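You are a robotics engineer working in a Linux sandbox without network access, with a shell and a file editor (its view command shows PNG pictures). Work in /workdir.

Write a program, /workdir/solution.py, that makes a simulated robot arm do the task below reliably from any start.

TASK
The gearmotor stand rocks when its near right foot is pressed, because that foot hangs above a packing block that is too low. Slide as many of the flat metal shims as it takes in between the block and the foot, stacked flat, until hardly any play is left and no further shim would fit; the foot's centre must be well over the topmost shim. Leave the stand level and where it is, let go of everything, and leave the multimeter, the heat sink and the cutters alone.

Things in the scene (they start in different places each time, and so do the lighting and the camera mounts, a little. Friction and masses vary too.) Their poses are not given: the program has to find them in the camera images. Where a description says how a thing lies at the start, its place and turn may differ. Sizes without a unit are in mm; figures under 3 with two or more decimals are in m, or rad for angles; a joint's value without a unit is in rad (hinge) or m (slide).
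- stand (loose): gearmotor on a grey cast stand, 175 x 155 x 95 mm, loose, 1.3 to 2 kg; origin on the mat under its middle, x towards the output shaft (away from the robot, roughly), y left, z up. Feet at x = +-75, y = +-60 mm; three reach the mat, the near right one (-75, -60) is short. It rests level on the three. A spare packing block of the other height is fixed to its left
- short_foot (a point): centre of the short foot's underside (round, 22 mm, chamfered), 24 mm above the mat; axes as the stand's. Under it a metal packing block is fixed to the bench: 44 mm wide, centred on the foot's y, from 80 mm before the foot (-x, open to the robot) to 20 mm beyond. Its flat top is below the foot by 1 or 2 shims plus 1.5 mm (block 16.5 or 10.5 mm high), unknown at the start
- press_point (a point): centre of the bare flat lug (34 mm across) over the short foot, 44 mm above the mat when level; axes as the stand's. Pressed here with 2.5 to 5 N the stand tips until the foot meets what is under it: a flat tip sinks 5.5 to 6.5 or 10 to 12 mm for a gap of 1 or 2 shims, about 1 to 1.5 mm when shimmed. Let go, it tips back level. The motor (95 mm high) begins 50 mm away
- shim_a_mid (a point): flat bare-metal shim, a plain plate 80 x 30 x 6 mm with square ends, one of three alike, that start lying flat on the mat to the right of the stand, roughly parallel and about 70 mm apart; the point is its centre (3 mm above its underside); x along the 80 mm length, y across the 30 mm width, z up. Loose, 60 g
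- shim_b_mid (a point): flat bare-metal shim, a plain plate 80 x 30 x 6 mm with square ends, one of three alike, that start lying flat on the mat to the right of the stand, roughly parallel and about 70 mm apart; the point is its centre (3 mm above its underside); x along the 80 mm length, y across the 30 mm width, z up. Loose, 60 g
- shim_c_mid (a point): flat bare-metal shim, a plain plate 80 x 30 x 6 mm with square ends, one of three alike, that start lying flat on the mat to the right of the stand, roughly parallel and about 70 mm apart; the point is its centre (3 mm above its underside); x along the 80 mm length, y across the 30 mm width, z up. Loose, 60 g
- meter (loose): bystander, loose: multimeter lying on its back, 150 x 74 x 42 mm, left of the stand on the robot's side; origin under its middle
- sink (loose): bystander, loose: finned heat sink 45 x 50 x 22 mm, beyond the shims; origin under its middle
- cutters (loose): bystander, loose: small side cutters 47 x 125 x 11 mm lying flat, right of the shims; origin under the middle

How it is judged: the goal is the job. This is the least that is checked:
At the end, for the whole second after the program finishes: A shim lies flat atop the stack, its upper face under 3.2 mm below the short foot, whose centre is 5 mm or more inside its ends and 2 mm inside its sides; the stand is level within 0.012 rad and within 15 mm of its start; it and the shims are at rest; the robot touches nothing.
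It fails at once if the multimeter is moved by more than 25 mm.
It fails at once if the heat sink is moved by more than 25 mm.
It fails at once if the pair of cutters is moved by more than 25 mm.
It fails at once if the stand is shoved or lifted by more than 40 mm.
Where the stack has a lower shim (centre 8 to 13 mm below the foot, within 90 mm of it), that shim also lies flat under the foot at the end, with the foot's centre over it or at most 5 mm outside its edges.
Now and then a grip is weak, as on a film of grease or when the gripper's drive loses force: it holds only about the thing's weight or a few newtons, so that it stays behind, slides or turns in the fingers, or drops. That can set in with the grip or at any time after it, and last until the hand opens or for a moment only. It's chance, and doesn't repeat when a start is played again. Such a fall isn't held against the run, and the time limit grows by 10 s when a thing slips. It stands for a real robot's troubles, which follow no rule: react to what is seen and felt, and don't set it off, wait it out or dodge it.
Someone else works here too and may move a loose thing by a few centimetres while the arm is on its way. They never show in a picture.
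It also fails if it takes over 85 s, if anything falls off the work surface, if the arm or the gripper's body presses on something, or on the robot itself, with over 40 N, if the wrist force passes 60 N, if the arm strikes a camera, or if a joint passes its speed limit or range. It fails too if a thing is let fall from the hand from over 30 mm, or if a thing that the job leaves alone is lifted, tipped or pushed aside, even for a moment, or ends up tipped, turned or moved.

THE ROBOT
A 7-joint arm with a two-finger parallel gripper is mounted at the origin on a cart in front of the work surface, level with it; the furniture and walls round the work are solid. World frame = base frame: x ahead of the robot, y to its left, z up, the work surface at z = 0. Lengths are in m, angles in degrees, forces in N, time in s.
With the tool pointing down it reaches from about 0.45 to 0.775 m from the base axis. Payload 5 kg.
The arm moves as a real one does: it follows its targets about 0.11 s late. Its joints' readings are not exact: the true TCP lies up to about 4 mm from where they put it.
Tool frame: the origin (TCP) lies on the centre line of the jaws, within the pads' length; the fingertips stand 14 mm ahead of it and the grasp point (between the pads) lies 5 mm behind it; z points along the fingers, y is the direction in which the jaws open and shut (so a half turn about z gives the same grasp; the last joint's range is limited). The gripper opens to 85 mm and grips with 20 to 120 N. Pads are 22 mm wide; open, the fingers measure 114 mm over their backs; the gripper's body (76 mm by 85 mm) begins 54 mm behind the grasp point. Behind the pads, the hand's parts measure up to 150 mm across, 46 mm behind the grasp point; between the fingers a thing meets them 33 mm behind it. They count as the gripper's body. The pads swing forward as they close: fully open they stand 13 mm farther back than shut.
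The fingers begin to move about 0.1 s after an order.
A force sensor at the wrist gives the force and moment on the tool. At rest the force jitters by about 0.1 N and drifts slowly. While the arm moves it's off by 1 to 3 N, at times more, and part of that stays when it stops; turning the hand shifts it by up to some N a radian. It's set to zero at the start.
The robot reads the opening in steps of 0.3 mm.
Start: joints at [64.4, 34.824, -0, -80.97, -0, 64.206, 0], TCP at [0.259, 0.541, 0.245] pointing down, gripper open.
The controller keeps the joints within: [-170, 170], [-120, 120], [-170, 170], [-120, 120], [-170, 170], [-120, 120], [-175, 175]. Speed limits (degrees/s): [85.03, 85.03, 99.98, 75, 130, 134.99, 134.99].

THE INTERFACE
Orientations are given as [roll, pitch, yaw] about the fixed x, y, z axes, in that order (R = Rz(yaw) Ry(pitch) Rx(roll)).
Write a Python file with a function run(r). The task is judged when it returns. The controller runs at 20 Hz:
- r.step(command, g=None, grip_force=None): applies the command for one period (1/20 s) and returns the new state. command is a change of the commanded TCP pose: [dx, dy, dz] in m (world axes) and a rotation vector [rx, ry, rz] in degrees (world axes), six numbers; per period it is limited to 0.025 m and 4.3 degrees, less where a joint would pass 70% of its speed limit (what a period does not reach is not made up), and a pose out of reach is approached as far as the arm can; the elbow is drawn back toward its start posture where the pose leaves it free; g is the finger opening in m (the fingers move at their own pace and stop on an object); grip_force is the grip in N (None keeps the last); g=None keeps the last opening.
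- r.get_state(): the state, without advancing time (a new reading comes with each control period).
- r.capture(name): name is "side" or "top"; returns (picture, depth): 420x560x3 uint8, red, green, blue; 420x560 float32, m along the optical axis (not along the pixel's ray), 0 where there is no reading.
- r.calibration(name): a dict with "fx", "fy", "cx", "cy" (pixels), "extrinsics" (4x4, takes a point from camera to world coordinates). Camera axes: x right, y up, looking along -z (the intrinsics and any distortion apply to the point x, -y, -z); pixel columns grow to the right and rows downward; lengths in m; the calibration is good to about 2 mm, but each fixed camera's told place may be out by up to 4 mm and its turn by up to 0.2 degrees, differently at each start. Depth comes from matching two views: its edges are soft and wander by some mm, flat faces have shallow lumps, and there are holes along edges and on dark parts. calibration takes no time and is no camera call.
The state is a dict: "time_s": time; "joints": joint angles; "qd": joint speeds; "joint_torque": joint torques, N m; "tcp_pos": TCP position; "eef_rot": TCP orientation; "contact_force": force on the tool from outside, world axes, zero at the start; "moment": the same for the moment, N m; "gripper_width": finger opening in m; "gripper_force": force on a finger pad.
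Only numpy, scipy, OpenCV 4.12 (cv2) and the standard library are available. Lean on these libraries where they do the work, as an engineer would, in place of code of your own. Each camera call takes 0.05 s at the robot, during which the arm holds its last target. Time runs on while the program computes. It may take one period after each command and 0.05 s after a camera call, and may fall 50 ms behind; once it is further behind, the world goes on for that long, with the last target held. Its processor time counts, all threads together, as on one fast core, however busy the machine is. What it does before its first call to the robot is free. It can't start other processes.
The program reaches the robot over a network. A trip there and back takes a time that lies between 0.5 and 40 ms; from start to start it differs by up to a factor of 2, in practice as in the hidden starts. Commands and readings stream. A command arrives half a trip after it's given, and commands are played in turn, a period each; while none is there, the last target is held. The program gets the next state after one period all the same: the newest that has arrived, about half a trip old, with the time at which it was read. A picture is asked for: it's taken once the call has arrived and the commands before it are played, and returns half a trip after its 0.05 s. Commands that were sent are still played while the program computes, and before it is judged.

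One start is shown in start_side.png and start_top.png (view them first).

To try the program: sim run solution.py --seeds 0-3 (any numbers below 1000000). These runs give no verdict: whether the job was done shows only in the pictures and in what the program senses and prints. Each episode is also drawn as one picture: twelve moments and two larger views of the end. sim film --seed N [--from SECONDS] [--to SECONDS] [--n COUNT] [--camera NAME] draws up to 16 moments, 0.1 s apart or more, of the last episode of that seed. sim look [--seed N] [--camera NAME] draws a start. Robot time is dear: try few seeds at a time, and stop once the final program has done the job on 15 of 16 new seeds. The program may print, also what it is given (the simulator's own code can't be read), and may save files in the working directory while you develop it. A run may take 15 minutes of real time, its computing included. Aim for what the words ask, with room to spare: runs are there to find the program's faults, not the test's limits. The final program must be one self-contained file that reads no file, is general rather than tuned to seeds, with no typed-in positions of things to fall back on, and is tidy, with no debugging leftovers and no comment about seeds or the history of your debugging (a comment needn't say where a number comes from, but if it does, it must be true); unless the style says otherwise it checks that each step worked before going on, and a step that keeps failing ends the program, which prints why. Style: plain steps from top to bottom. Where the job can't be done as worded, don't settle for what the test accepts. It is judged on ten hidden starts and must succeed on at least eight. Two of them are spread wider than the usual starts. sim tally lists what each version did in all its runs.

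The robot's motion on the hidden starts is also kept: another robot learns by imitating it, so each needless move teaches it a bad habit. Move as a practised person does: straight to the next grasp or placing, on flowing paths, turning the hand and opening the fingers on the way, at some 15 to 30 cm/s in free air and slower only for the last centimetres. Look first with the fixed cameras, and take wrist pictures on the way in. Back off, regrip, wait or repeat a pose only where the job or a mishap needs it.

```bash
cd /workdir; ls -la; sim --help; nproc; python3 -c "import cv2,scipy,numpy;print(cv2.__version__,scipy.__version__,numpy.__version__)"
```

View /workdir/start_side.png

View /workdir/start_top.png

```text
total 764
drwxr-xr-x  3 agent agent   4096 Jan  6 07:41 .
drwxr-xr-x 23 root  root    4096 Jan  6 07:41 ..
drwxr-xr-x  2 agent agent   4096 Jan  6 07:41 pics
-rw-r--r--  1 agent agent 412151 Jan  1  1970 start_side.png
-rw-r--r--  1 agent agent 355592 Jan  1  1970 start_top.png
usage: sim [-h] {run,look,film,tally} ...

positional arguments:
  {run,look,film,tally}

options:
  -h, --help            show this help message and exit
4
4.12.0 1.16.1 2.3.5
```

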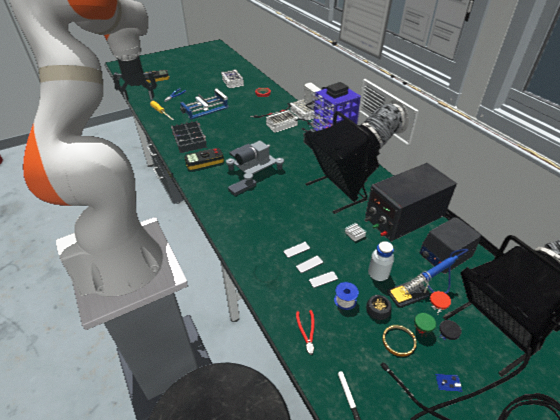

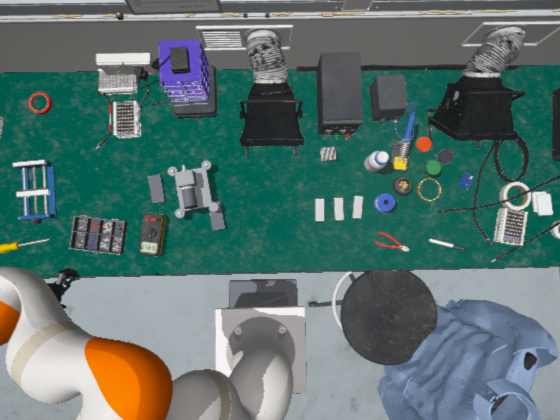

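```bash
cd /workdir; sim run --help; sim look --help; sim film --help; sim tally; ls pics
cat > grab.py <<'E'
import numpy as np, pickle, time, os
def run(r):
    d={'state':r.get_state()}
    for n in ('top','side'):
        d[n]=[r.capture(n) for _ in range(3)]
        d[n+'_cal']=r.calibration(n)
    print(d['state'],d['top_cal'],d['side_cal'])
    k=0
    while os.path.exists(f'data/g{k}.pkl'):k+=1
    pickle.dump(d,open(f'data/g{k}.pkl','wb'))
E
mkdir -p data; time sim run grab.py --seeds 0-1; ls data pics
```

```text
usage: sim run [-h] [--seeds SEEDS] [--film] program

positional arguments:
  program

options:
  -h, --help     show this help message and exit
  --seeds SEEDS
  --film
usage: sim look [-h] [--seed SEED] [--camera CAMERA]

options:
  -h, --help       show this help message and exit
  --seed SEED
  --camera CAMERA
usage: sim film [-h] [--seed SEED] [--from START] [--to STOP] [--n N]
                [--camera CAMERA]

options:
  -h, --help       show this help message and exit
  --seed SEED
  --from START
  --to STOP
  --n N
  --camera CAMERA
no runs yet
seed 0: ran (1.76 s)
  peaks (forces smoothed over 0.04 s; joint_speed as a share of its limit): {'wrist_N': 0.04, 'joint_speed': 0.0}
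  printed:
    {'time_s': 0.0, 'joints': array([ 6.43987353e+01,  3.48234245e+01,  3.29422074e-03, -8.09697143e+01,
            3.32595829e-07,  6.42011818e+01,  3.24557013e-03]), 'qd': array([-0.0475463 , -0.03615873, -0.03105318, -0.00392143,  0.02940363,
            0.10339692,  0.01546488]), 'joint_torque': array([-2.97243208e-02, -5.83721224e+01, -4.21020425e-01,  2.38821301e+01,
           -6.39236932e-01,  7.82671958e-03,  2.88361005e-02]), 'tcp_pos': array([0.25924194, 0.54112328, 0.24533533]), 'eef_rot': array([-1.79998118e+02, -5.67936815e-03,  6.43981937e+01]), 'contact_force': array([0., 0., 0.]), 'moment': array([-0.00136607, -0.00088362, -0.00205479]), 'gripper_force': 0.0, 'gripper_width': 0.08552599999999999} {'fx': 381.94292340782295, 'fy': 381.94292340782295, 'cx': 274.28759386473143, 'cy': 209.52050703171983, 'extrinsics': array([[ 0.00410667,  0.99773433, -0.06715167,  0.43051425],
           [-0.99999011,  0.00421222,  0.00143021, -0.03922148],
           [ 0.00170983,  0.06714514,  0.99774175,  1.36967818],
           [ 0.        ,  0.        ,  0.        ,  1.        ]])} {'fx': 396.0929368177855, 'fy': 396.0929368177855, 'cx': 277.9720461221979, 'cy': 210.38513102064604, 'extrinsics': array([[ 0.8757418 ,  0.33413642, -0.34846687,  0.04542107],
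           [-0.48248122,  0.58035431, -0.65604935, -0.92805464],
           [-0.01697573,  0.74265856,  0.66945507,  0.93642774],
           [ 0.        ,  0.        ,  0.        ,  1.        ]])}
seed 1: ran (1.69 s)
  peaks (forces smoothed over 0.04 s; joint_speed as a share of its limit): {'wrist_N': 0.04, 'joint_speed': 0.0}
  printed:
    {'time_s': 0.0, 'joints': array([ 6.44008208e+01,  3.48253358e+01,  3.85804435e-04, -8.09717902e+01,
            5.89460970e-04,  6.42066980e+01, -8.76574698e-04]), 'qd': array([-0.04064636, -0.01863537,  0.05896988,  0.03689825,  0.03532658,
            0.06758086,  0.02898311]), 'joint_torque': array([-2.55240905e-02, -5.83408687e+01, -4.05995631e-01,  2.39193342e+01,
           -6.11396531e-01,  1.98303308e-02,  2.83467516e-02]), 'tcp_pos': array([0.25922469, 0.54107837, 0.24530227]), 'eef_rot': array([-1.79999249e+02,  3.82397496e-03,  6.44017576e+01]), 'contact_force': array([0., 0., 0.]), 'moment': array([ 0.00202768, -0.00463924,  0.00137257]), 'gripper_force': 0.0, 'gripper_width': 0.08552599999999999} {'fx': 381.94292340782295, 'fy': 381.94292340782295, 'cx': 274.28759386473143, 'cy': 209.52050703171983, 'extrinsics': array([[-0.01937864,  0.99891275, -0.04240042,  0.43276404],
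           [-0.99978748, -0.0190624 ,  0.00785022, -0.05066704],
           [ 0.00703344,  0.04254354,  0.99906986,  1.36678242],
           [ 0.        ,  0.        ,  0.        ,  1.        ]])} {'fx': 396.0929368177855, 'fy': 396.0929368177855, 'cx': 277.9720461221979, 'cy': 210.38513102064604, 'extrinsics': array([[ 0.88421558,  0.32823659, -0.3323004 ,  0.06294757],
           [-0.4670219 ,  0.61017438, -0.63998263, -0.92285514],
           [-0.00730453,  0.72107418,  0.69281937,  0.95938995],
           [ 0.        ,  0.        ,  0.        ,  1.        ]])}
2 run
data:
g0.pkl
g1.pkl

pics:

real	0m9.693s
user	0m0.028s
sys	0m0.008s
```

```bash
cd /workdir; sim run grab.py --seeds 2-9 >/dev/null; sim look --seed 0; sim look --seed 0 --camera foo; ls pics; python3 -c "import matplotlib; print(matplotlib.__version__)"
cat > v.py <<'E'
import pickle,numpy as np,cv2,sys
def cloud(dep,c):
    v,u=np.mgrid[:420,:560]
    P=np.stack([(u-c['cx'])/c['fx']*dep,-(v-c['cy'])/c['fy']*dep,-dep],-1)
    E=c['extrinsics'];return P@E[:3,:3].T+E[:3,3]
if __name__=='__main__':
  for k in map(int,sys.argv[1:]):
    d=pickle.load(open(f'data/g{k}.pkl','rb'));rows=[]
    for n,(x0,x1,y0,y1) in (('top',(120,420,130,280)),('side',(140,440,120,330))):
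        im,dep=d[n][0];W=cloud(dep,d[n+'_cal'])
        h=cv2.applyColorMap(np.clip((W[...,2]+.01)/.07*255,0,255).astype('u1'),cv2.COLORMAP_TURBO);h[dep==0]=0
        rows.append(np.hstack([cv2.resize(a[y0:y1,x0:x1],None,fx=3.3,fy=3.3,interpolation=cv2.INTER_NEAREST) for a in (im[...,::-1],h)]))
    cv2.imwrite(f'v{k}.png',np.vstack(rows))
E
python3 v.py 0 1
```

View /workdir/v0.png

```text
picture: /workdir/pics/look_1.png
look_1.png
refused: cameras: side, top
Traceback (most recent call last):
  File "<string>", line 1, in <module>
    import matplotlib; print(matplotlib.__version__)
    ^^^^^^^^^^^^^^^^^
ModuleNotFoundError: No module named 'matplotlib'
```

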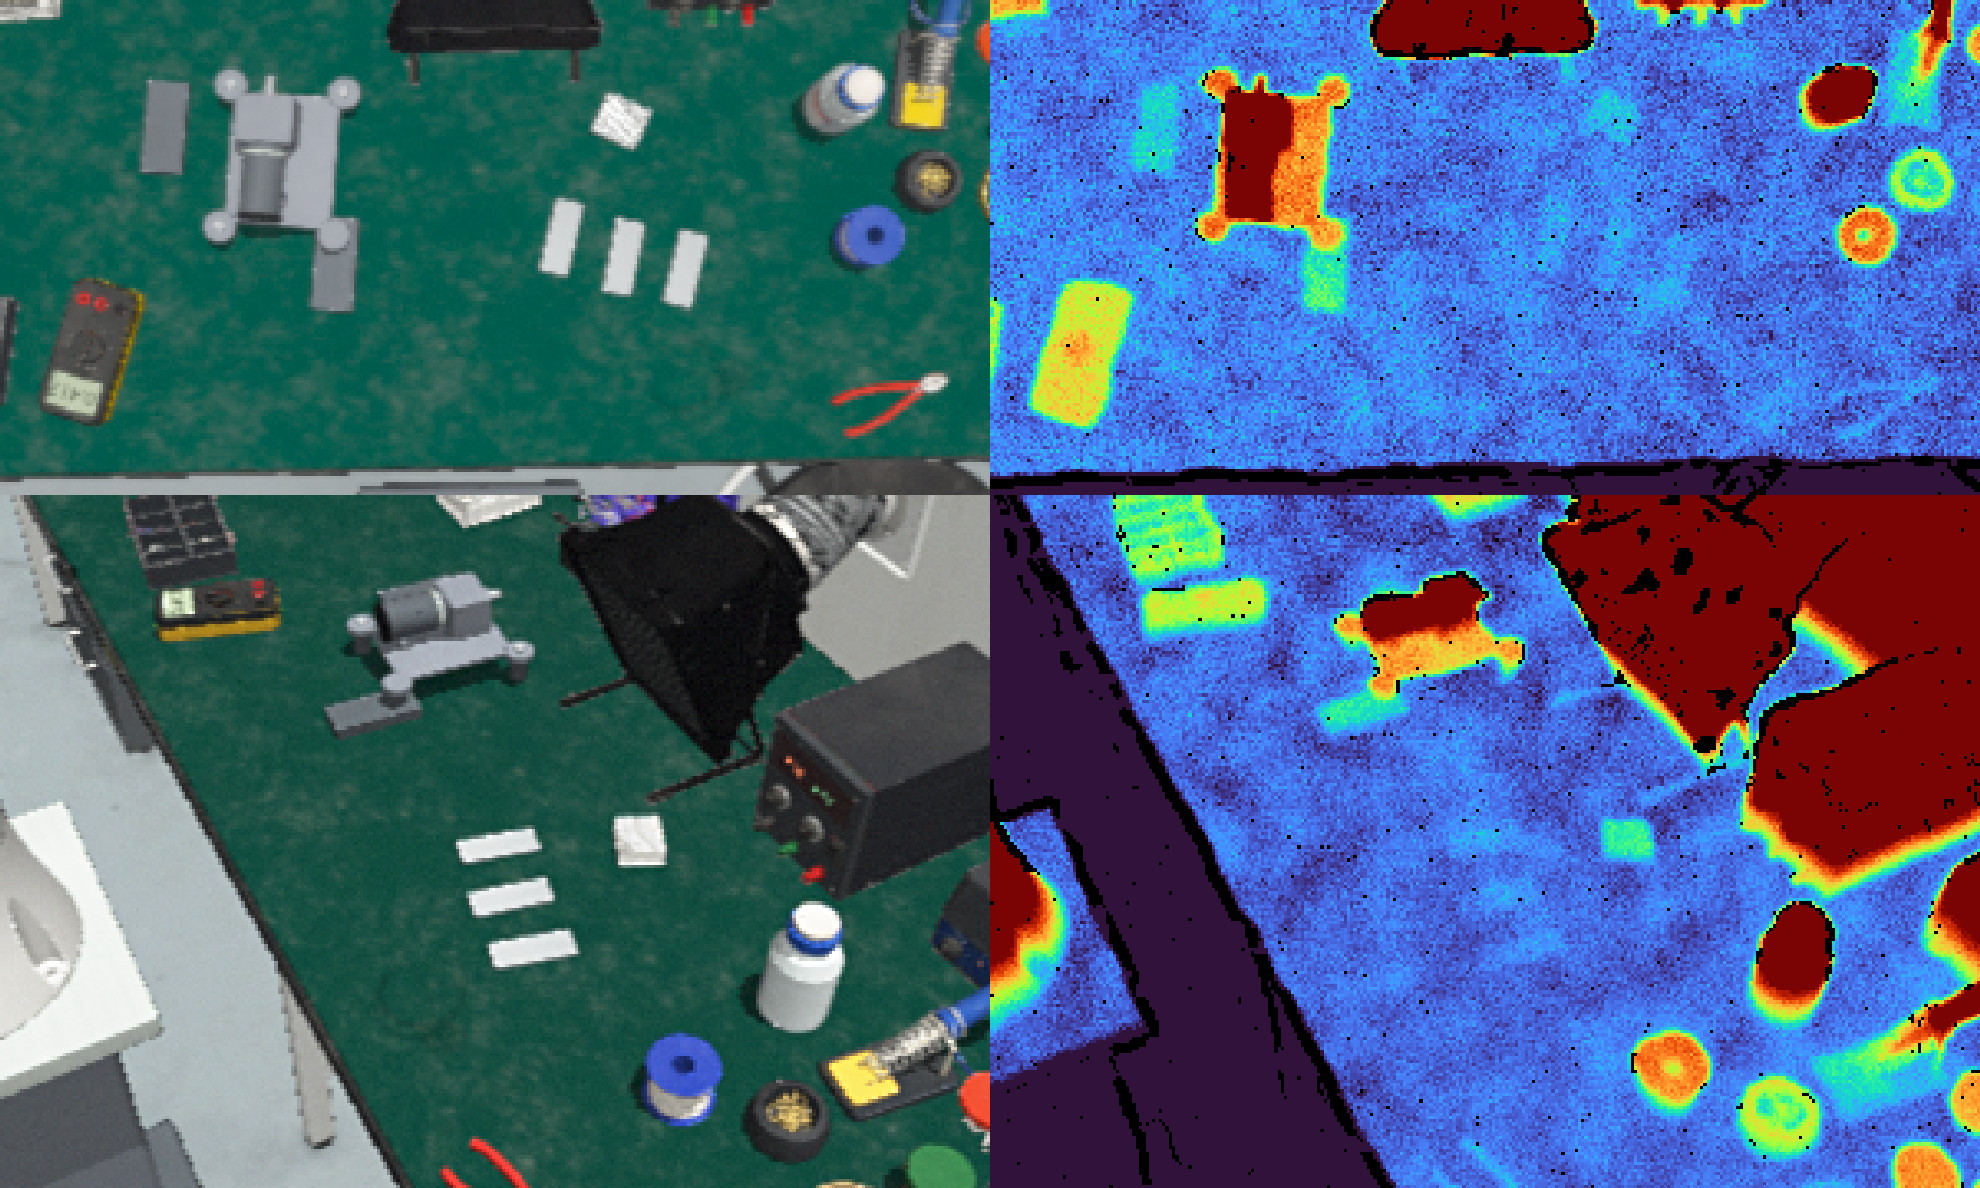

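```bash
cd /workdir; cat > v2.py <<'E'
import pickle,numpy as np,cv2,sys
from v import cloud
ims=[]
for k in range(10):
    d=pickle.load(open(f'data/g{k}.pkl','rb'))
    im=d['top'][0][0]
    ims.append(cv2.resize(im[120:280,110:440,::-1],None,fx=2,fy=2,interpolation=cv2.INTER_CUBIC))
    a,b=d['top'][0][1],d['top'][1][1];m=(a>0)&(b>0)
    print(k,np.std((a-b)[150:260,220:300][m[150:260,220:300]]), np.std(im.astype(float)-d['top'][1][0]))
ims+= [ims[0]*0]*2
cv2.imwrite('all.png',np.vstack([np.hstack(ims[i:i+3]) for i in range(0,12,3)]))
E
python3 v2.py
```

View /workdir/all.png

View /workdir/pics/look_1.png

```text
0 0.0042883935 1.9693987257626537
1 0.0044560097 1.9208882028067849
2 0.0045253127 1.9667500366045758
3 0.004555315 1.9233662394947333
4 0.004465664 1.9361210130674678
5 0.0044891066 1.9108652560953698
6 0.0043717176 1.931424175289058
7 0.0041715163 1.9248472377029409
8 0.004372131 1.9568668713164232
9 0.0045507136 1.8951138606721023
```

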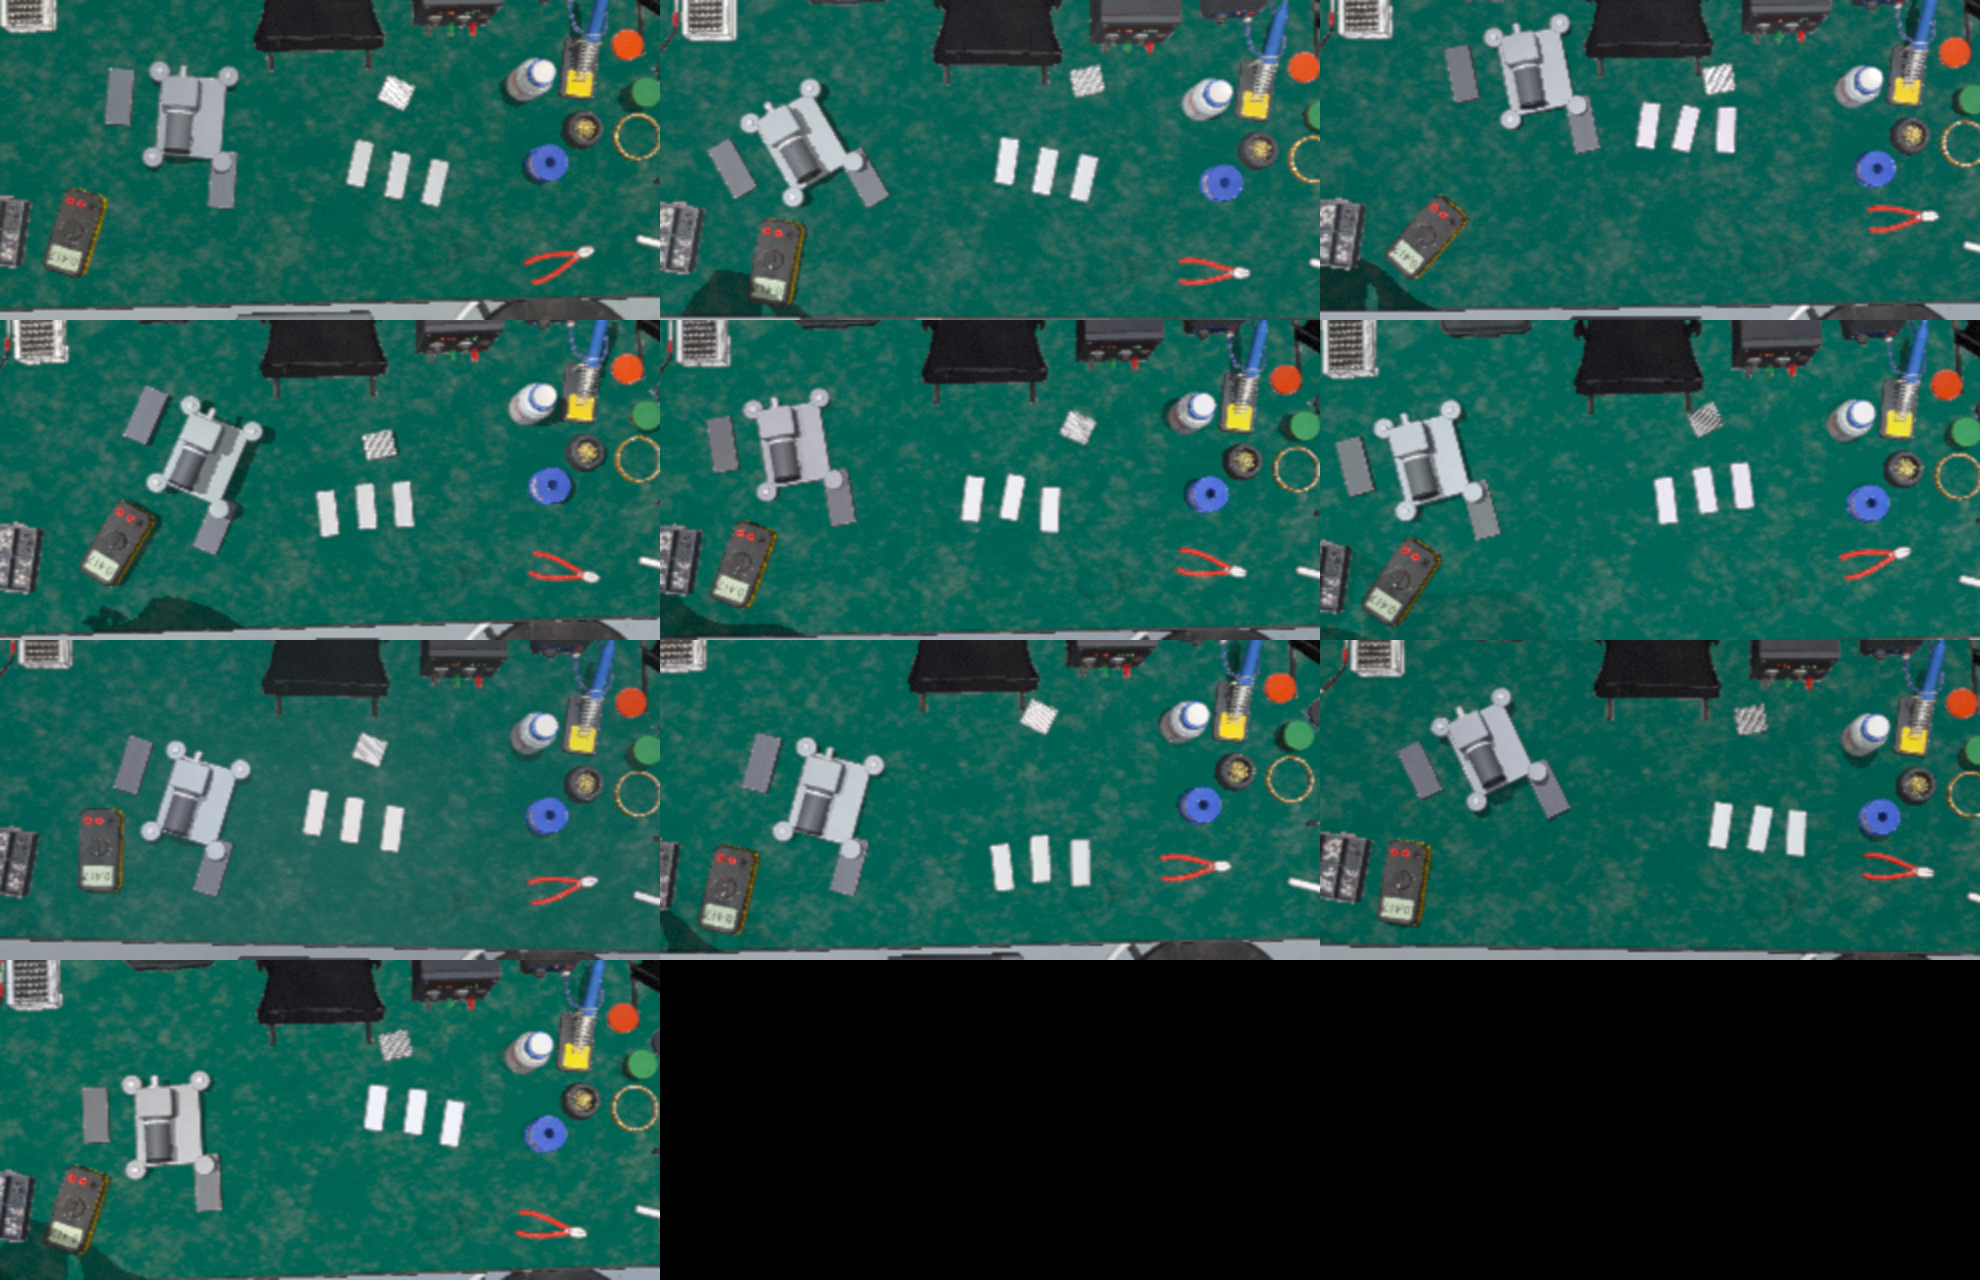

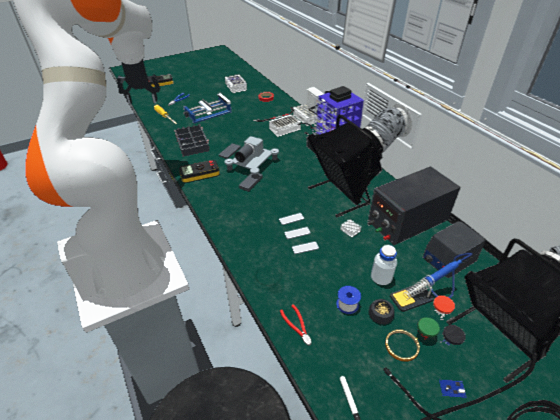

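```bash
cd /workdir; cat > per.py <<'E'
import pickle,numpy as np,cv2,time
from scipy import ndimage, optimize
def rot(a): return np.array([[np.cos(a),-np.sin(a)],[np.sin(a),np.cos(a)]])
def place(pose,pts):
    pts=np.array(pts,float); out=pts.copy(); out[...,:2]=pts[...,:2]@rot(pose[2]).T+pose[:2]; return out
class View:
    def __init__(s,im,dep,c): s.im=im;s.dep=dep;s.c=c;s.R=c['extrinsics'][:3,:3];s.t=c['extrinsics'][:3,3]
    def px(s,P):
        q=(P-s.t)@s.R;c=s.c
        return np.stack([c['cx']-c['fx']*q[...,0]/q[...,2],c['cy']+c['fy']*q[...,1]/q[...,2]],-1)
    def samp(s,img,P,interp=cv2.INTER_LINEAR):
        return cv2.remap(img,s.px(P).astype('f4'),None,interp)
    def cloud(s):
        from v import cloud; return cloud(s.dep,s.c)
FEET=np.array([[-.075,-.06],[.075,-.06],[.075,.06],[-.075,.06]])
def coarse(v):
    W=v.cloud(); z=np.where(v.dep>0,W[...,2],0).astype('f4'); z=cv2.medianBlur(z,3)
    res=.004; xs=np.arange(.33,.95,res); ys=np.arange(-.25,.55,res)
    G=np.stack([*np.meshgrid(xs,ys,indexing='ij'),np.full((len(xs),len(ys)),.04)],-1)
    H=np.clip(v.samp(z,G),0,.08)
    g=np.arange(-34,35)*res; T=np.stack(np.meshgrid(g,g,indexing='ij'),-1); best=(1e9,)
    for a in np.radians(np.arange(-60,61,4)):
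        L=T@rot(a); t=np.zeros(L.shape[:2],'f4')
        t[(abs(L[...,0])<.07)&(abs(L[...,1])<.055)]=.042
        t[(abs(L[...,0])<.065)&(abs(L[...,1]-.02)<.028)]=.08
        for f in FEET:t[np.linalg.norm(L-f,axis=-1)<.017]=.044
        s=cv2.matchTemplate(H,t,cv2.TM_CCOEFF_NORMED);_,m,_,(j,i)=cv2.minMaxLoc(s)
        if -m<best[0]:best=(-m,np.array([xs[i+34],ys[j+34],a]))
    return best
if __name__=='__main__':
    rows=[];HH=[]
    for k in range(10):
        d=pickle.load(open(f'data/g{k}.pkl','rb'));v=View(*d['top'][0],d['top_cal'])
        t=time.time();s,p=coarse(v);print(k,s,p,time.time()-t,d['top_cal']['extrinsics'][0,0])
        gx=np.arange(.12,-.18,-.0007);gy=np.arange(.17,-.11,-.0007)
        G=np.stack([*np.meshgrid(gx,gy,indexing='ij'),np.full((len(gx),len(gy)),.044)],-1)
        im=v.samp(v.im,place(p,G),cv2.INTER_CUBIC)[...,::-1].copy()
        for f in FEET: cv2.circle(im,(int((.17-f[1])/.0007),int((.12-f[0])/.0007)),24,(0,0,255))
        rows.append(im)
    cv2.imwrite('o.png',np.vstack([np.hstack(rows[:5]),np.hstack(rows[5:])]))
E
python3 per.py
```

View /workdir/o.png

```text
0 -0.9135720729827881 [ 0.606       0.178      -0.06981317] 0.050032615661621094 -0.019378643335311595
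1 -0.935343861579895 [0.586      0.29       0.55850536] 0.03593277931213379 0.004106672740306143
2 -0.7436220049858093 [0.698      0.15       0.20943951] 0.03434324264526367 -0.01259103544000986
3 -0.9371749758720398 [ 0.586       0.166      -0.41887902] 0.034493207931518555 -0.029097697262125202
4 -0.9448683261871338 [0.618      0.29       0.13962634] 0.0377802848815918 -0.018520071906448273
5 -0.9413632750511169 [0.61       0.318      0.20943951] 0.03399300575256348 -0.031611320393368655
6 -0.9474985599517822 [ 0.53        0.174      -0.27925268] 0.03402996063232422 0.023100397897966845
7 -0.9469528794288635 [ 0.538       0.198      -0.27925268] 0.0381772518157959 -0.016674646404229578
8 -0.9418920874595642 [0.638      0.25       0.48869219] 0.03667950630187988 0.011055486292889114
9 -0.9337553381919861 [0.546 0.218 0.   ] 0.03460049629211426 -0.028306511407136224
```

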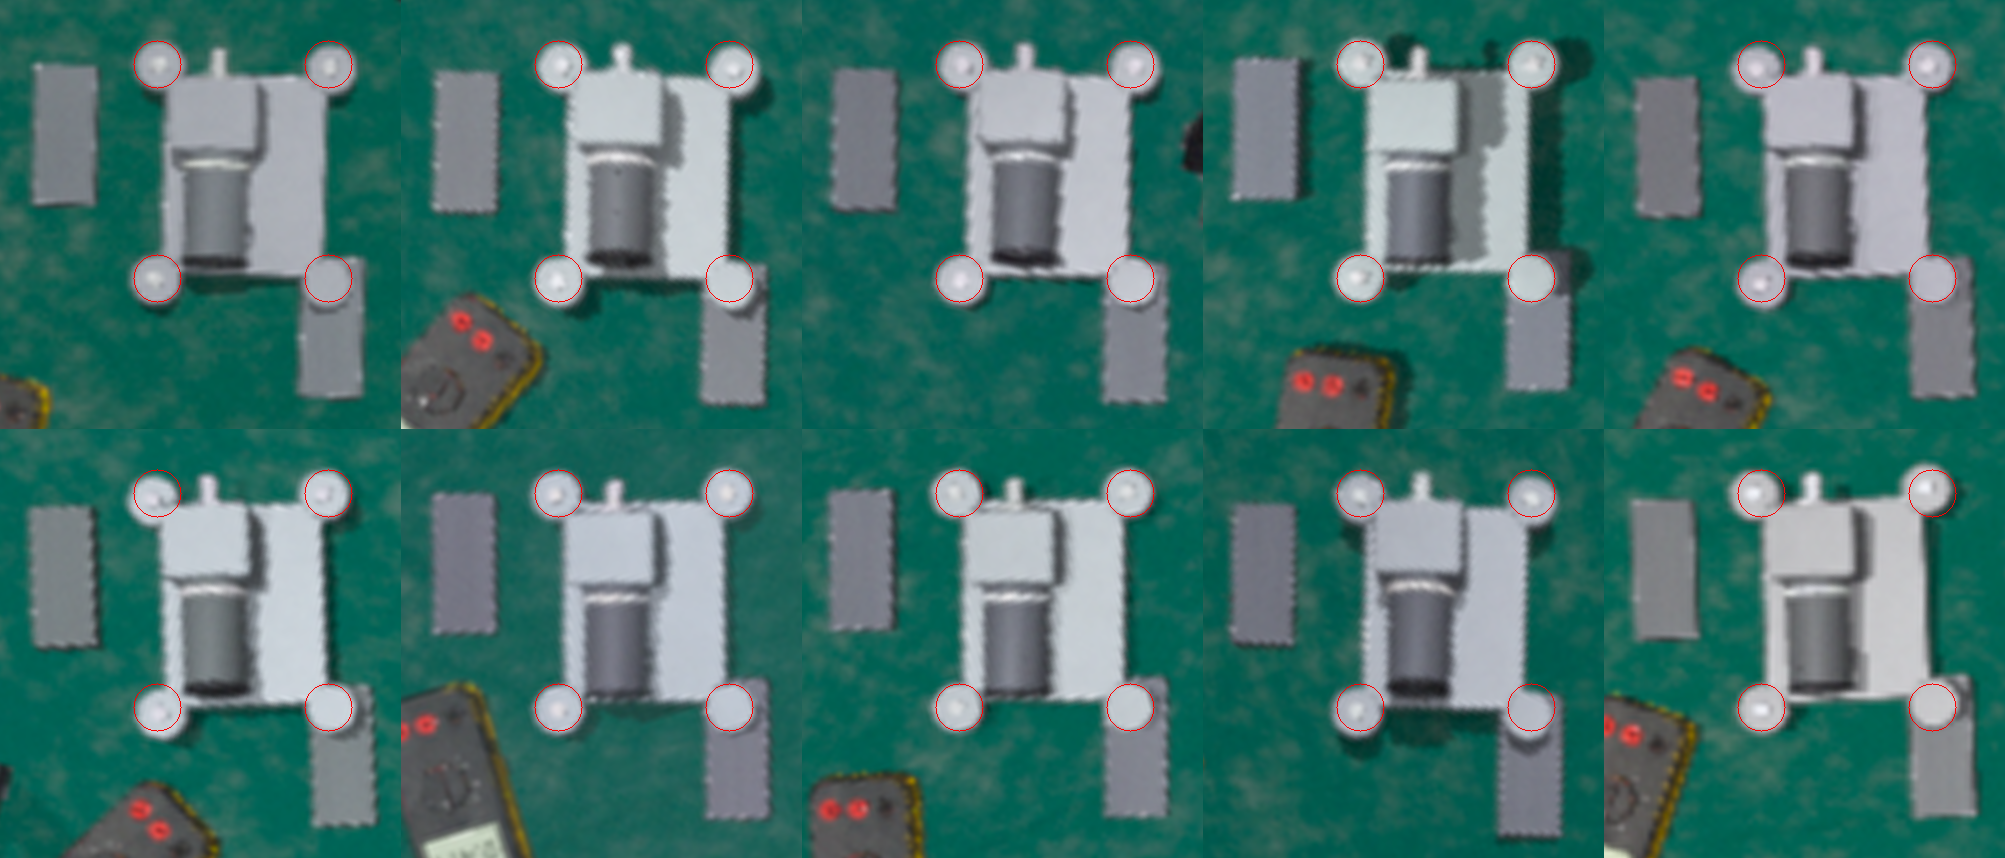

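```bash
cd /workdir; cat > per2.py <<'E'
from per import *
def seg(a,b,z,step=.004):
    a=np.array(a);b=np.array(b);n=max(2,int(np.linalg.norm(b-a)/step));t=(np.arange(n)+.5)/n
    d=(b-a)/np.linalg.norm(b-a);P=a+t[:,None]*(b-a)
    return np.c_[P,np.full(n,z),np.tile([d[1],-d[0],0],(n,1))]
def arc(c,r,a0,a1,z):
    a=np.radians(np.arange(a0,a1+1,15));n=np.c_[np.cos(a),np.sin(a)]
    return np.c_[c+r*n,np.full(len(a),z),n,np.zeros(len(a))]
def lugs(idx): return np.vstack([arc(FEET[i],.017,a-100,a+100,.044) for i in idx for a in [np.degrees(np.arctan2(*np.sign(FEET[i][::-1])))]])
def block(h): 
    o=FEET[0];return np.vstack([seg(o+(-.02,.022),o+(-.077,.022),h),seg(o+(-.08,.019),o+(-.08,-.019),h),seg(o+(-.077,-.022),o+(-.02,-.022),h)])
def shim(v,pose,z):
    c=[(-.04,-.015),(.04,-.015),(.04,.015),(-.04,.015)]
    E=np.vstack([seg(c[i-1],c[i],z+.006) for i in range(4)])
    to=rot(-pose[2])@(v.t[:2]-pose[:2]);E[E[:,3:5]@to>0,2]=z;return E
def fit(v,E,pose,reach=(3,2,1.5),dbg=None):
    g=cv2.GaussianBlur(v.im[...,0].astype('f4'),(0,0),.6);pose=np.array(pose)
    for R in reach:
        p=v.px(place(pose,E[:,:3]));tan=np.c_[-E[:,4],E[:,3],E[:,5]]
        t=v.px(place(pose,E[:,:3]+.001*tan))-p;n=np.c_[-t[:,1],t[:,0]];n/=np.linalg.norm(n,axis=1,keepdims=True)
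        s=np.arange(-R-.5,R+.51,.125)
        prof=cv2.remap(g,(p[:,None]+s[:,None]*n[:,None]).astype('f4'),None,cv2.INTER_CUBIC)
        fall=prof[:,:-8]-prof[:,8:];k=fall.argmax(1);ok=(fall.max(1)>12)&(k>0)&(k<fall.shape[1]-1)
        hit=p+s[4:-4][k,None]*n
        f=lambda q:((v.px(place(q,E[ok,:3]))-hit[ok])*n[ok]).sum(1)
        r=optimize.least_squares(f,pose,loss='cauchy',f_scale=.3,x_scale=[.003,.003,.05],ftol=1e-3);pose=r.x
    return pose,(abs(r.fun)<.5).sum()/len(E),np.sqrt(np.mean(r.fun**2))
def shims(v):
    res=.002; xs=np.arange(.36,.85,res); ys=np.arange(-.5,.3,res)
    G=np.stack([*np.meshgrid(xs,ys,indexing='ij'),np.full((len(xs),len(ys)),.005)],-1)
    m=(v.samp(v.im,G).min(-1)>135).astype('u1');out=[]
    for c in cv2.findContours(m,cv2.RETR_EXTERNAL,cv2.CHAIN_APPROX_SIMPLE)[0]:
        (j,i),(w,h),a=cv2.minAreaRect(c)
        if w<h:w,h,a=h,w,a+90
        if .068<w*res<.092 and .02<h*res<.042:
            out.append(np.array([xs[0]+i*res,ys[0]+j*res,(np.radians(90-a)+np.pi/2)%np.pi-np.pi/2]))
    return sorted(out,key=lambda p:-p[1])
if __name__=='__main__':
  np.set_printoptions(precision=1,suppress=True,linewidth=200);U=np.array([1e3,1e3,57.3]);rows=[]
  for k in range(10):
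    d=pickle.load(open(f'data/g{k}.pkl','rb'));v=View(*d['top'][0],d['top_cal']);s=View(*d['side'][0],d['side_cal'])
    _,p=coarse(v);t=time.time();p,q,e=fit(v,lugs(range(4)),p);print(k,'top',p*U,q,e,time.time()-t)
    ps,q,e=fit(s,lugs(range(4)),p);print('   side',(ps-p)*U,q,e)
    for h in(.0105,.0165):
        a,q,e=fit(v,block(h),p);b,q2,e2=fit(s,block(h),ps);c=np.array([-.13,-.06,0])
        print('   h',h,(place(a,c)-place(p,c))[:2]*1e3,round(q,2),(place(b,c)-place(ps,c))[:2]*1e3,round(q2,2),np.round(fit(s,np.vstack([block(h),lugs(range(4))]),ps)[1:],2)*100)
    for vv,pp in((v,p),(s,ps)):
        W=vv.cloud()[vv.dep>0];L=(W[:,:2]-pp[:2])@rot(pp[2])-FEET[0];z=W[:,2]
        b=(abs(L[:,0]+.05)<.024)&(abs(L[:,1])<.014);m=(abs(L[:,0]+.06)<.06)&(abs(L[:,1])<.07)&((abs(L[:,1])>.035)|(L[:,0]<-.09))&(abs(z)<.015)
        sp=(abs(L[:,0]-.1)<.04)&(abs(L[:,1]-.182)<.013)
        print('   depth',np.array([np.median(z[b])-np.median(z[m]),np.median(z[m]),np.median(z[b])-np.median(z[sp])])*1e3)
    A=shims(v);print('   n',len(A),len(shims(s)))
    for a in A:
        a1,q,e=fit(v,shim(v,a,0),a);a2,q2,e2=fit(s,shim(s,a1,0),a1);print('   shim',a1*U,(a1-a)*U,round(q,2),(a2-a1)*U,round(q2,2))
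    c=s.px(place(ps,[-.03,0,.03])).astype(int);Z=7
    im=cv2.resize(s.im[c[1]-30:c[1]+30,c[0]-36:c[0]+36,::-1],None,fx=Z,fy=Z,interpolation=cv2.INTER_CUBIC)
    for x in s.px(place(ps,np.vstack([lugs(range(4)),block(.0135)])[:,:3])):cv2.circle(im,tuple(((x-c+(36,30)+.5)*Z).astype(int)),1,(0,0,255))
    rows.append(im)
  cv2.imwrite('o.png',np.vstack([np.hstack(rows[:4]),np.hstack(rows[4:8])]))
E
python3 per2.py
```

View /workdir/o.png

```text
0 top [604.3 178.4  -5.2] 0.9642857142857143 0.21758646443492347 0.013713359832763672
   side [  3.7 -11.3  -0.1] 0.8035714285714286 0.27492473780942334
   h 0.0105 [-0.5 -0.3] 0.7 [1.9 8.1] 1.0 [62. 56.]
   h 0.0165 [-0.4 -0.7] 0.73 [-0.5  1.4] 1.0 [87. 26.]
   depth [15.7  1.   7.6]
   depth [15.6 -2.  -9. ]
   n 3 3
   shim [ 518.8 -117.   -14. ] [-0.4 -0.9  0. ] 0.72 [ 5.2 -6.8  1.8] 0.81
   shim [ 496.1 -183.4  -12.8] [-0.2 -0.4 -0.3] 0.85 [ 4.8 -6.8  0.7] 0.85
   shim [ 482.4 -250.2  -14.8] [ 0.3 -0.4 -0.2] 0.94 [ 4.4 -6.6  0.7] 0.74
1 top [583.9 287.3  30.7] 0.9107142857142857 0.2595653680957323 0.007175922393798828
   side [-7.5 -2.4  0.2] 0.75 0.2596640954440633
   h 0.0105 [-0.7  0.1] 0.86 [3.6 7.8] 1.0 [61. 56.]
   h 0.0165 [-0.8 -1.2] 0.86 [0.9 0.8] 1.0 [85. 16.]
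   depth [14.4  6.3  7.2]
   depth [16.3  1.4 10.3]
   n 3 3
   shim [556.1 -72.6  -8.7] [-0.5 -0.   0. ] 0.61 [-4.7  1.7  2. ] 0.89
   shim [ 538.4 -141.6  -12.1] [-0.2 -0.7 -0.5] 0.74 [-4.8  2.   2.2] 0.8
   shim [ 527.1 -210.6  -12.6] [0.5 0.1 1.4] 0.81 [-5.9  1.2  1. ] 0.76
2 top [696.8 148.2  11.3] 0.9642857142857143 0.2551818248801616 0.006722927093505859
   side [-0.6 -5.6 -0.6] 0.5714285714285714 0.2565888829499853
   h 0.0105 [-0.9 -0.4] 0.95 [1.  1.1] 1.0 [74. 24.]
   h 0.0165 [-1.6 -0.8] 0.95 [-2.4 -5.2] 1.0 [53. 49.]
   depth [ 9.2  7.5 -3.7]
   depth [10.3 -1.9 -7. ]
   n 3 3
   shim [602.  -52.6  -7.9] [-0.  -1.2  0.3] 0.67 [ 1.2  1.  -0.5] 0.72
   shim [ 595.4 -121.3  -15.2] [-0.1 -0.9  0. ] 0.65 [1.  0.7 0. ] 0.63
   shim [ 591.5 -192.9   -3.5] [-0.3 -0.4 -0.1] 0.78 [1.9 0.4 0.7] 0.67
3 top [586.6 165.8 -24.7] 1.0 0.20518170099126742 0.005988121032714844
   side [-2.2  5.6  0.3] 0.9285714285714286 0.17623650413716946
   h 0.0105 [-1.1  0.2] 0.95 [0.1 0.5] 1.0 [96. 19.]
   h 0.0165 [-0.9 -0.9] 0.92 [-2.1 -6.4] 1.0 [68. 44.]
   depth [ 6.3  4.6 -7.2]
   depth [  8.7   5.8 -19.3]
   n 3 3
   shim [481.7 -50.9   5. ] [ 0.8 -0.5  1.1] 0.65 [-0.7  8.2  0.3] 0.98
   shim [ 492.  -120.9    3.2] [ 0.2 -0.5 -0.4] 0.72 [-0.4  7.4 -0.3] 1.0
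   shim [ 494.4 -187.5    3.1] [0.6 0.1 0.4] 0.8 [-0.9  6.8  0.3] 0.93
4 top [615.1 291.9   9.3] 0.8928571428571429 0.24432268575919824 0.00647735595703125
   side [-0.6  3.2 -0.1] 0.7678571428571429 0.24460887702055764
   h 0.0105 [0.  0.6] 0.95 [2.2 6.6] 1.0 [63. 46.]
   h 0.0165 [-0.4 -0.5] 0.95 [-0.4 -0.6] 1.0 [86. 24.]
   depth [13.9 -0.4  7.9]
   depth [ 13.5   4.  -10.8]
   n 3 3
   shim [515.8 -25.6  -8. ] [0.5 0.5 0.1] 0.74 [0.3 4.2 1.5] 0.94
   shim [516.5 -99.1 -13.5] [-0.5 -0.1 -0.9] 0.69 [1.  4.1 2.4] 0.87
   shim [ 493.2 -167.1   -3.4] [ 0.5 -0.8  0.5] 0.74 [1.2 3.6 0.9] 0.96
5 top [607.3 318.1  14.1] 0.9285714285714286 0.24983909125522757 0.007740020751953125
   side [-0.3 -2.8  0.4] 0.7678571428571429 0.1119926647432312
   h 0.0105 [-0.   0.4] 0.95 [-0.4  0.8] 1.0 [86. 16.]
   h 0.0165 [-0.2 -0.7] 0.95 [-3.1 -6.2] 1.0 [61. 46.]
   depth [ 9.3 -2.  -3.5]
   depth [11.1  0.6 -9.2]
   n 3 3
   shim [526.9 -93.1   7.1] [-0.3  0.2  1.8] 0.76 [ 3.  -1.5 -2.4] 0.89
   shim [ 543.3 -164.1    7.7] [-0.1 -0.2 -0.1] 0.87 [ 3.2 -1.5  0.4] 0.8
   shim [ 549.2 -231.6    5.5] [-0.  -0.9  1.1] 0.8 [ 3.7 -1.4  0. ] 0.96
6 top [529.9 175.1 -15.4] 0.9821428571428571 0.18958509368909116 0.0064618587493896484
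   side [ 3.7  2.3 -0.3] 0.8392857142857143 0.20284936287448152
   h 0.0105 [-0.5  0.3] 0.97 [1.6 8. ] 1.0 [65. 55.]
   h 0.0165 [-0.4 -0.6] 1.0 [-0.5  0.9] 1.0 [92. 22.]
   depth [14.   3.8  5.7]
   depth [ 12.2  -2.3 -10.5]
   n 3 3
   shim [515.4 -37.3  -9.5] [ 0.1 -0.2 -0.9] 0.83 [4.  6.8 0.9] 0.98
   shim [ 503.1 -104.7   -7. ] [-0.2 -0.6 -0.2] 0.81 [4.  6.9 0.2] 0.98
   shim [ 489. -178.   -7.] [-0.1 -0.4 -0.1] 0.96 [3.5 6.6 1.4] 0.96
7 top [539.3 200.  -15.9] 0.9464285714285714 0.27791741010666515 0.00617527961730957
   side [-5.2 -0.4  0.2] 0.9285714285714286 0.23434709218835215
   h 0.0105 [-0.8 -0.1] 1.0 [-0.3  1.4] 1.0 [96. 23.]
   h 0.0165 [-0.4 -1.3] 1.0 [-2.4 -6. ] 1.0 [74. 46.]
   depth [10.6  3.  -4. ]
   depth [  7.9  -2.7 -21.5]
   n 3 3
   shim [413.8 -98.8   8.2] [0.3 0.4 1.4] 0.63 [-3.6  2.8 -2.3] 0.98
   shim [ 428.8 -167.9    1.6] [ 0.7 -0.4 -2. ] 0.72 [-4.5  3.7  0.8] 0.89
   shim [ 420.6 -239.9   -0. ] [ 0.6 -0.9 -0. ] 0.54 [-4.6  4.2  0.2] 0.93
8 top [633.9 249.6  27.1] 0.9285714285714286 0.2074838328087532 0.006879091262817383
   side [-11.9   0.8   0. ] 0.7857142857142857 0.15975796078608515
   h 0.0105 [-0.1 -0.3] 0.7 [3.7 7.6] 1.0 [61. 56.]
   h 0.0165 [-0.6 -1.1] 0.68 [0.5 0.7] 0.97 [86. 18.]
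   depth [14.6 -1.2  7.8]
   depth [15.9 -0.3  6. ]
   n 4 3
   shim [568.2 281.7  10.9] [-6.1  1.9  6.3] 0.33 [-14.   19.7 -62.3] 0.2
   shim [ 504.7 -167.3   -9.6] [ 0.3  0.2 -0.8] 0.87 [-9.4  2.9  1.5] 0.98
   shim [ 499.1 -239.1  -10.7] [ 0.  -0.5  0.6] 0.89 [-8.3  2.9  0.8] 0.87
   shim [ 491.8 -304.6   -3.4] [-0.2 -0.6 -0.1] 0.94 [-8.5  3.1  1.4] 0.91
9 top [547.6 220.5   2.2] 0.9821428571428571 0.22566873980279537 0.006488800048828125
   side [ 0.3 -9.  -0.1] 0.7857142857142857 0.2901929556859388
   h 0.0105 [-0.5  0.2] 0.84 [2.5 8.1] 1.0 [59. 57.]
   h 0.0165 [-0.5 -0.7] 0.89 [0.3 1.4] 1.0 [87. 23.]
   depth [14.3  3.5  6.2]
   depth [13.9 -0.4 -9.8]
   n 3 3
   shim [ 572.8 -149.6   -7.7] [ 0.4 -0.2  1.8] 0.65 [ 1.7 -4.1 -1.3] 0.96
   shim [ 564.  -220.8  -10.2] [0.7 0.7 0.1] 0.63 [ 1.9 -4.8  0.1] 1.0
   shim [ 540.5 -287.7  -12. ] [ 0.4 -0.1  0.1] 0.8 [ 2.4 -3.9  0.7] 1.0
```

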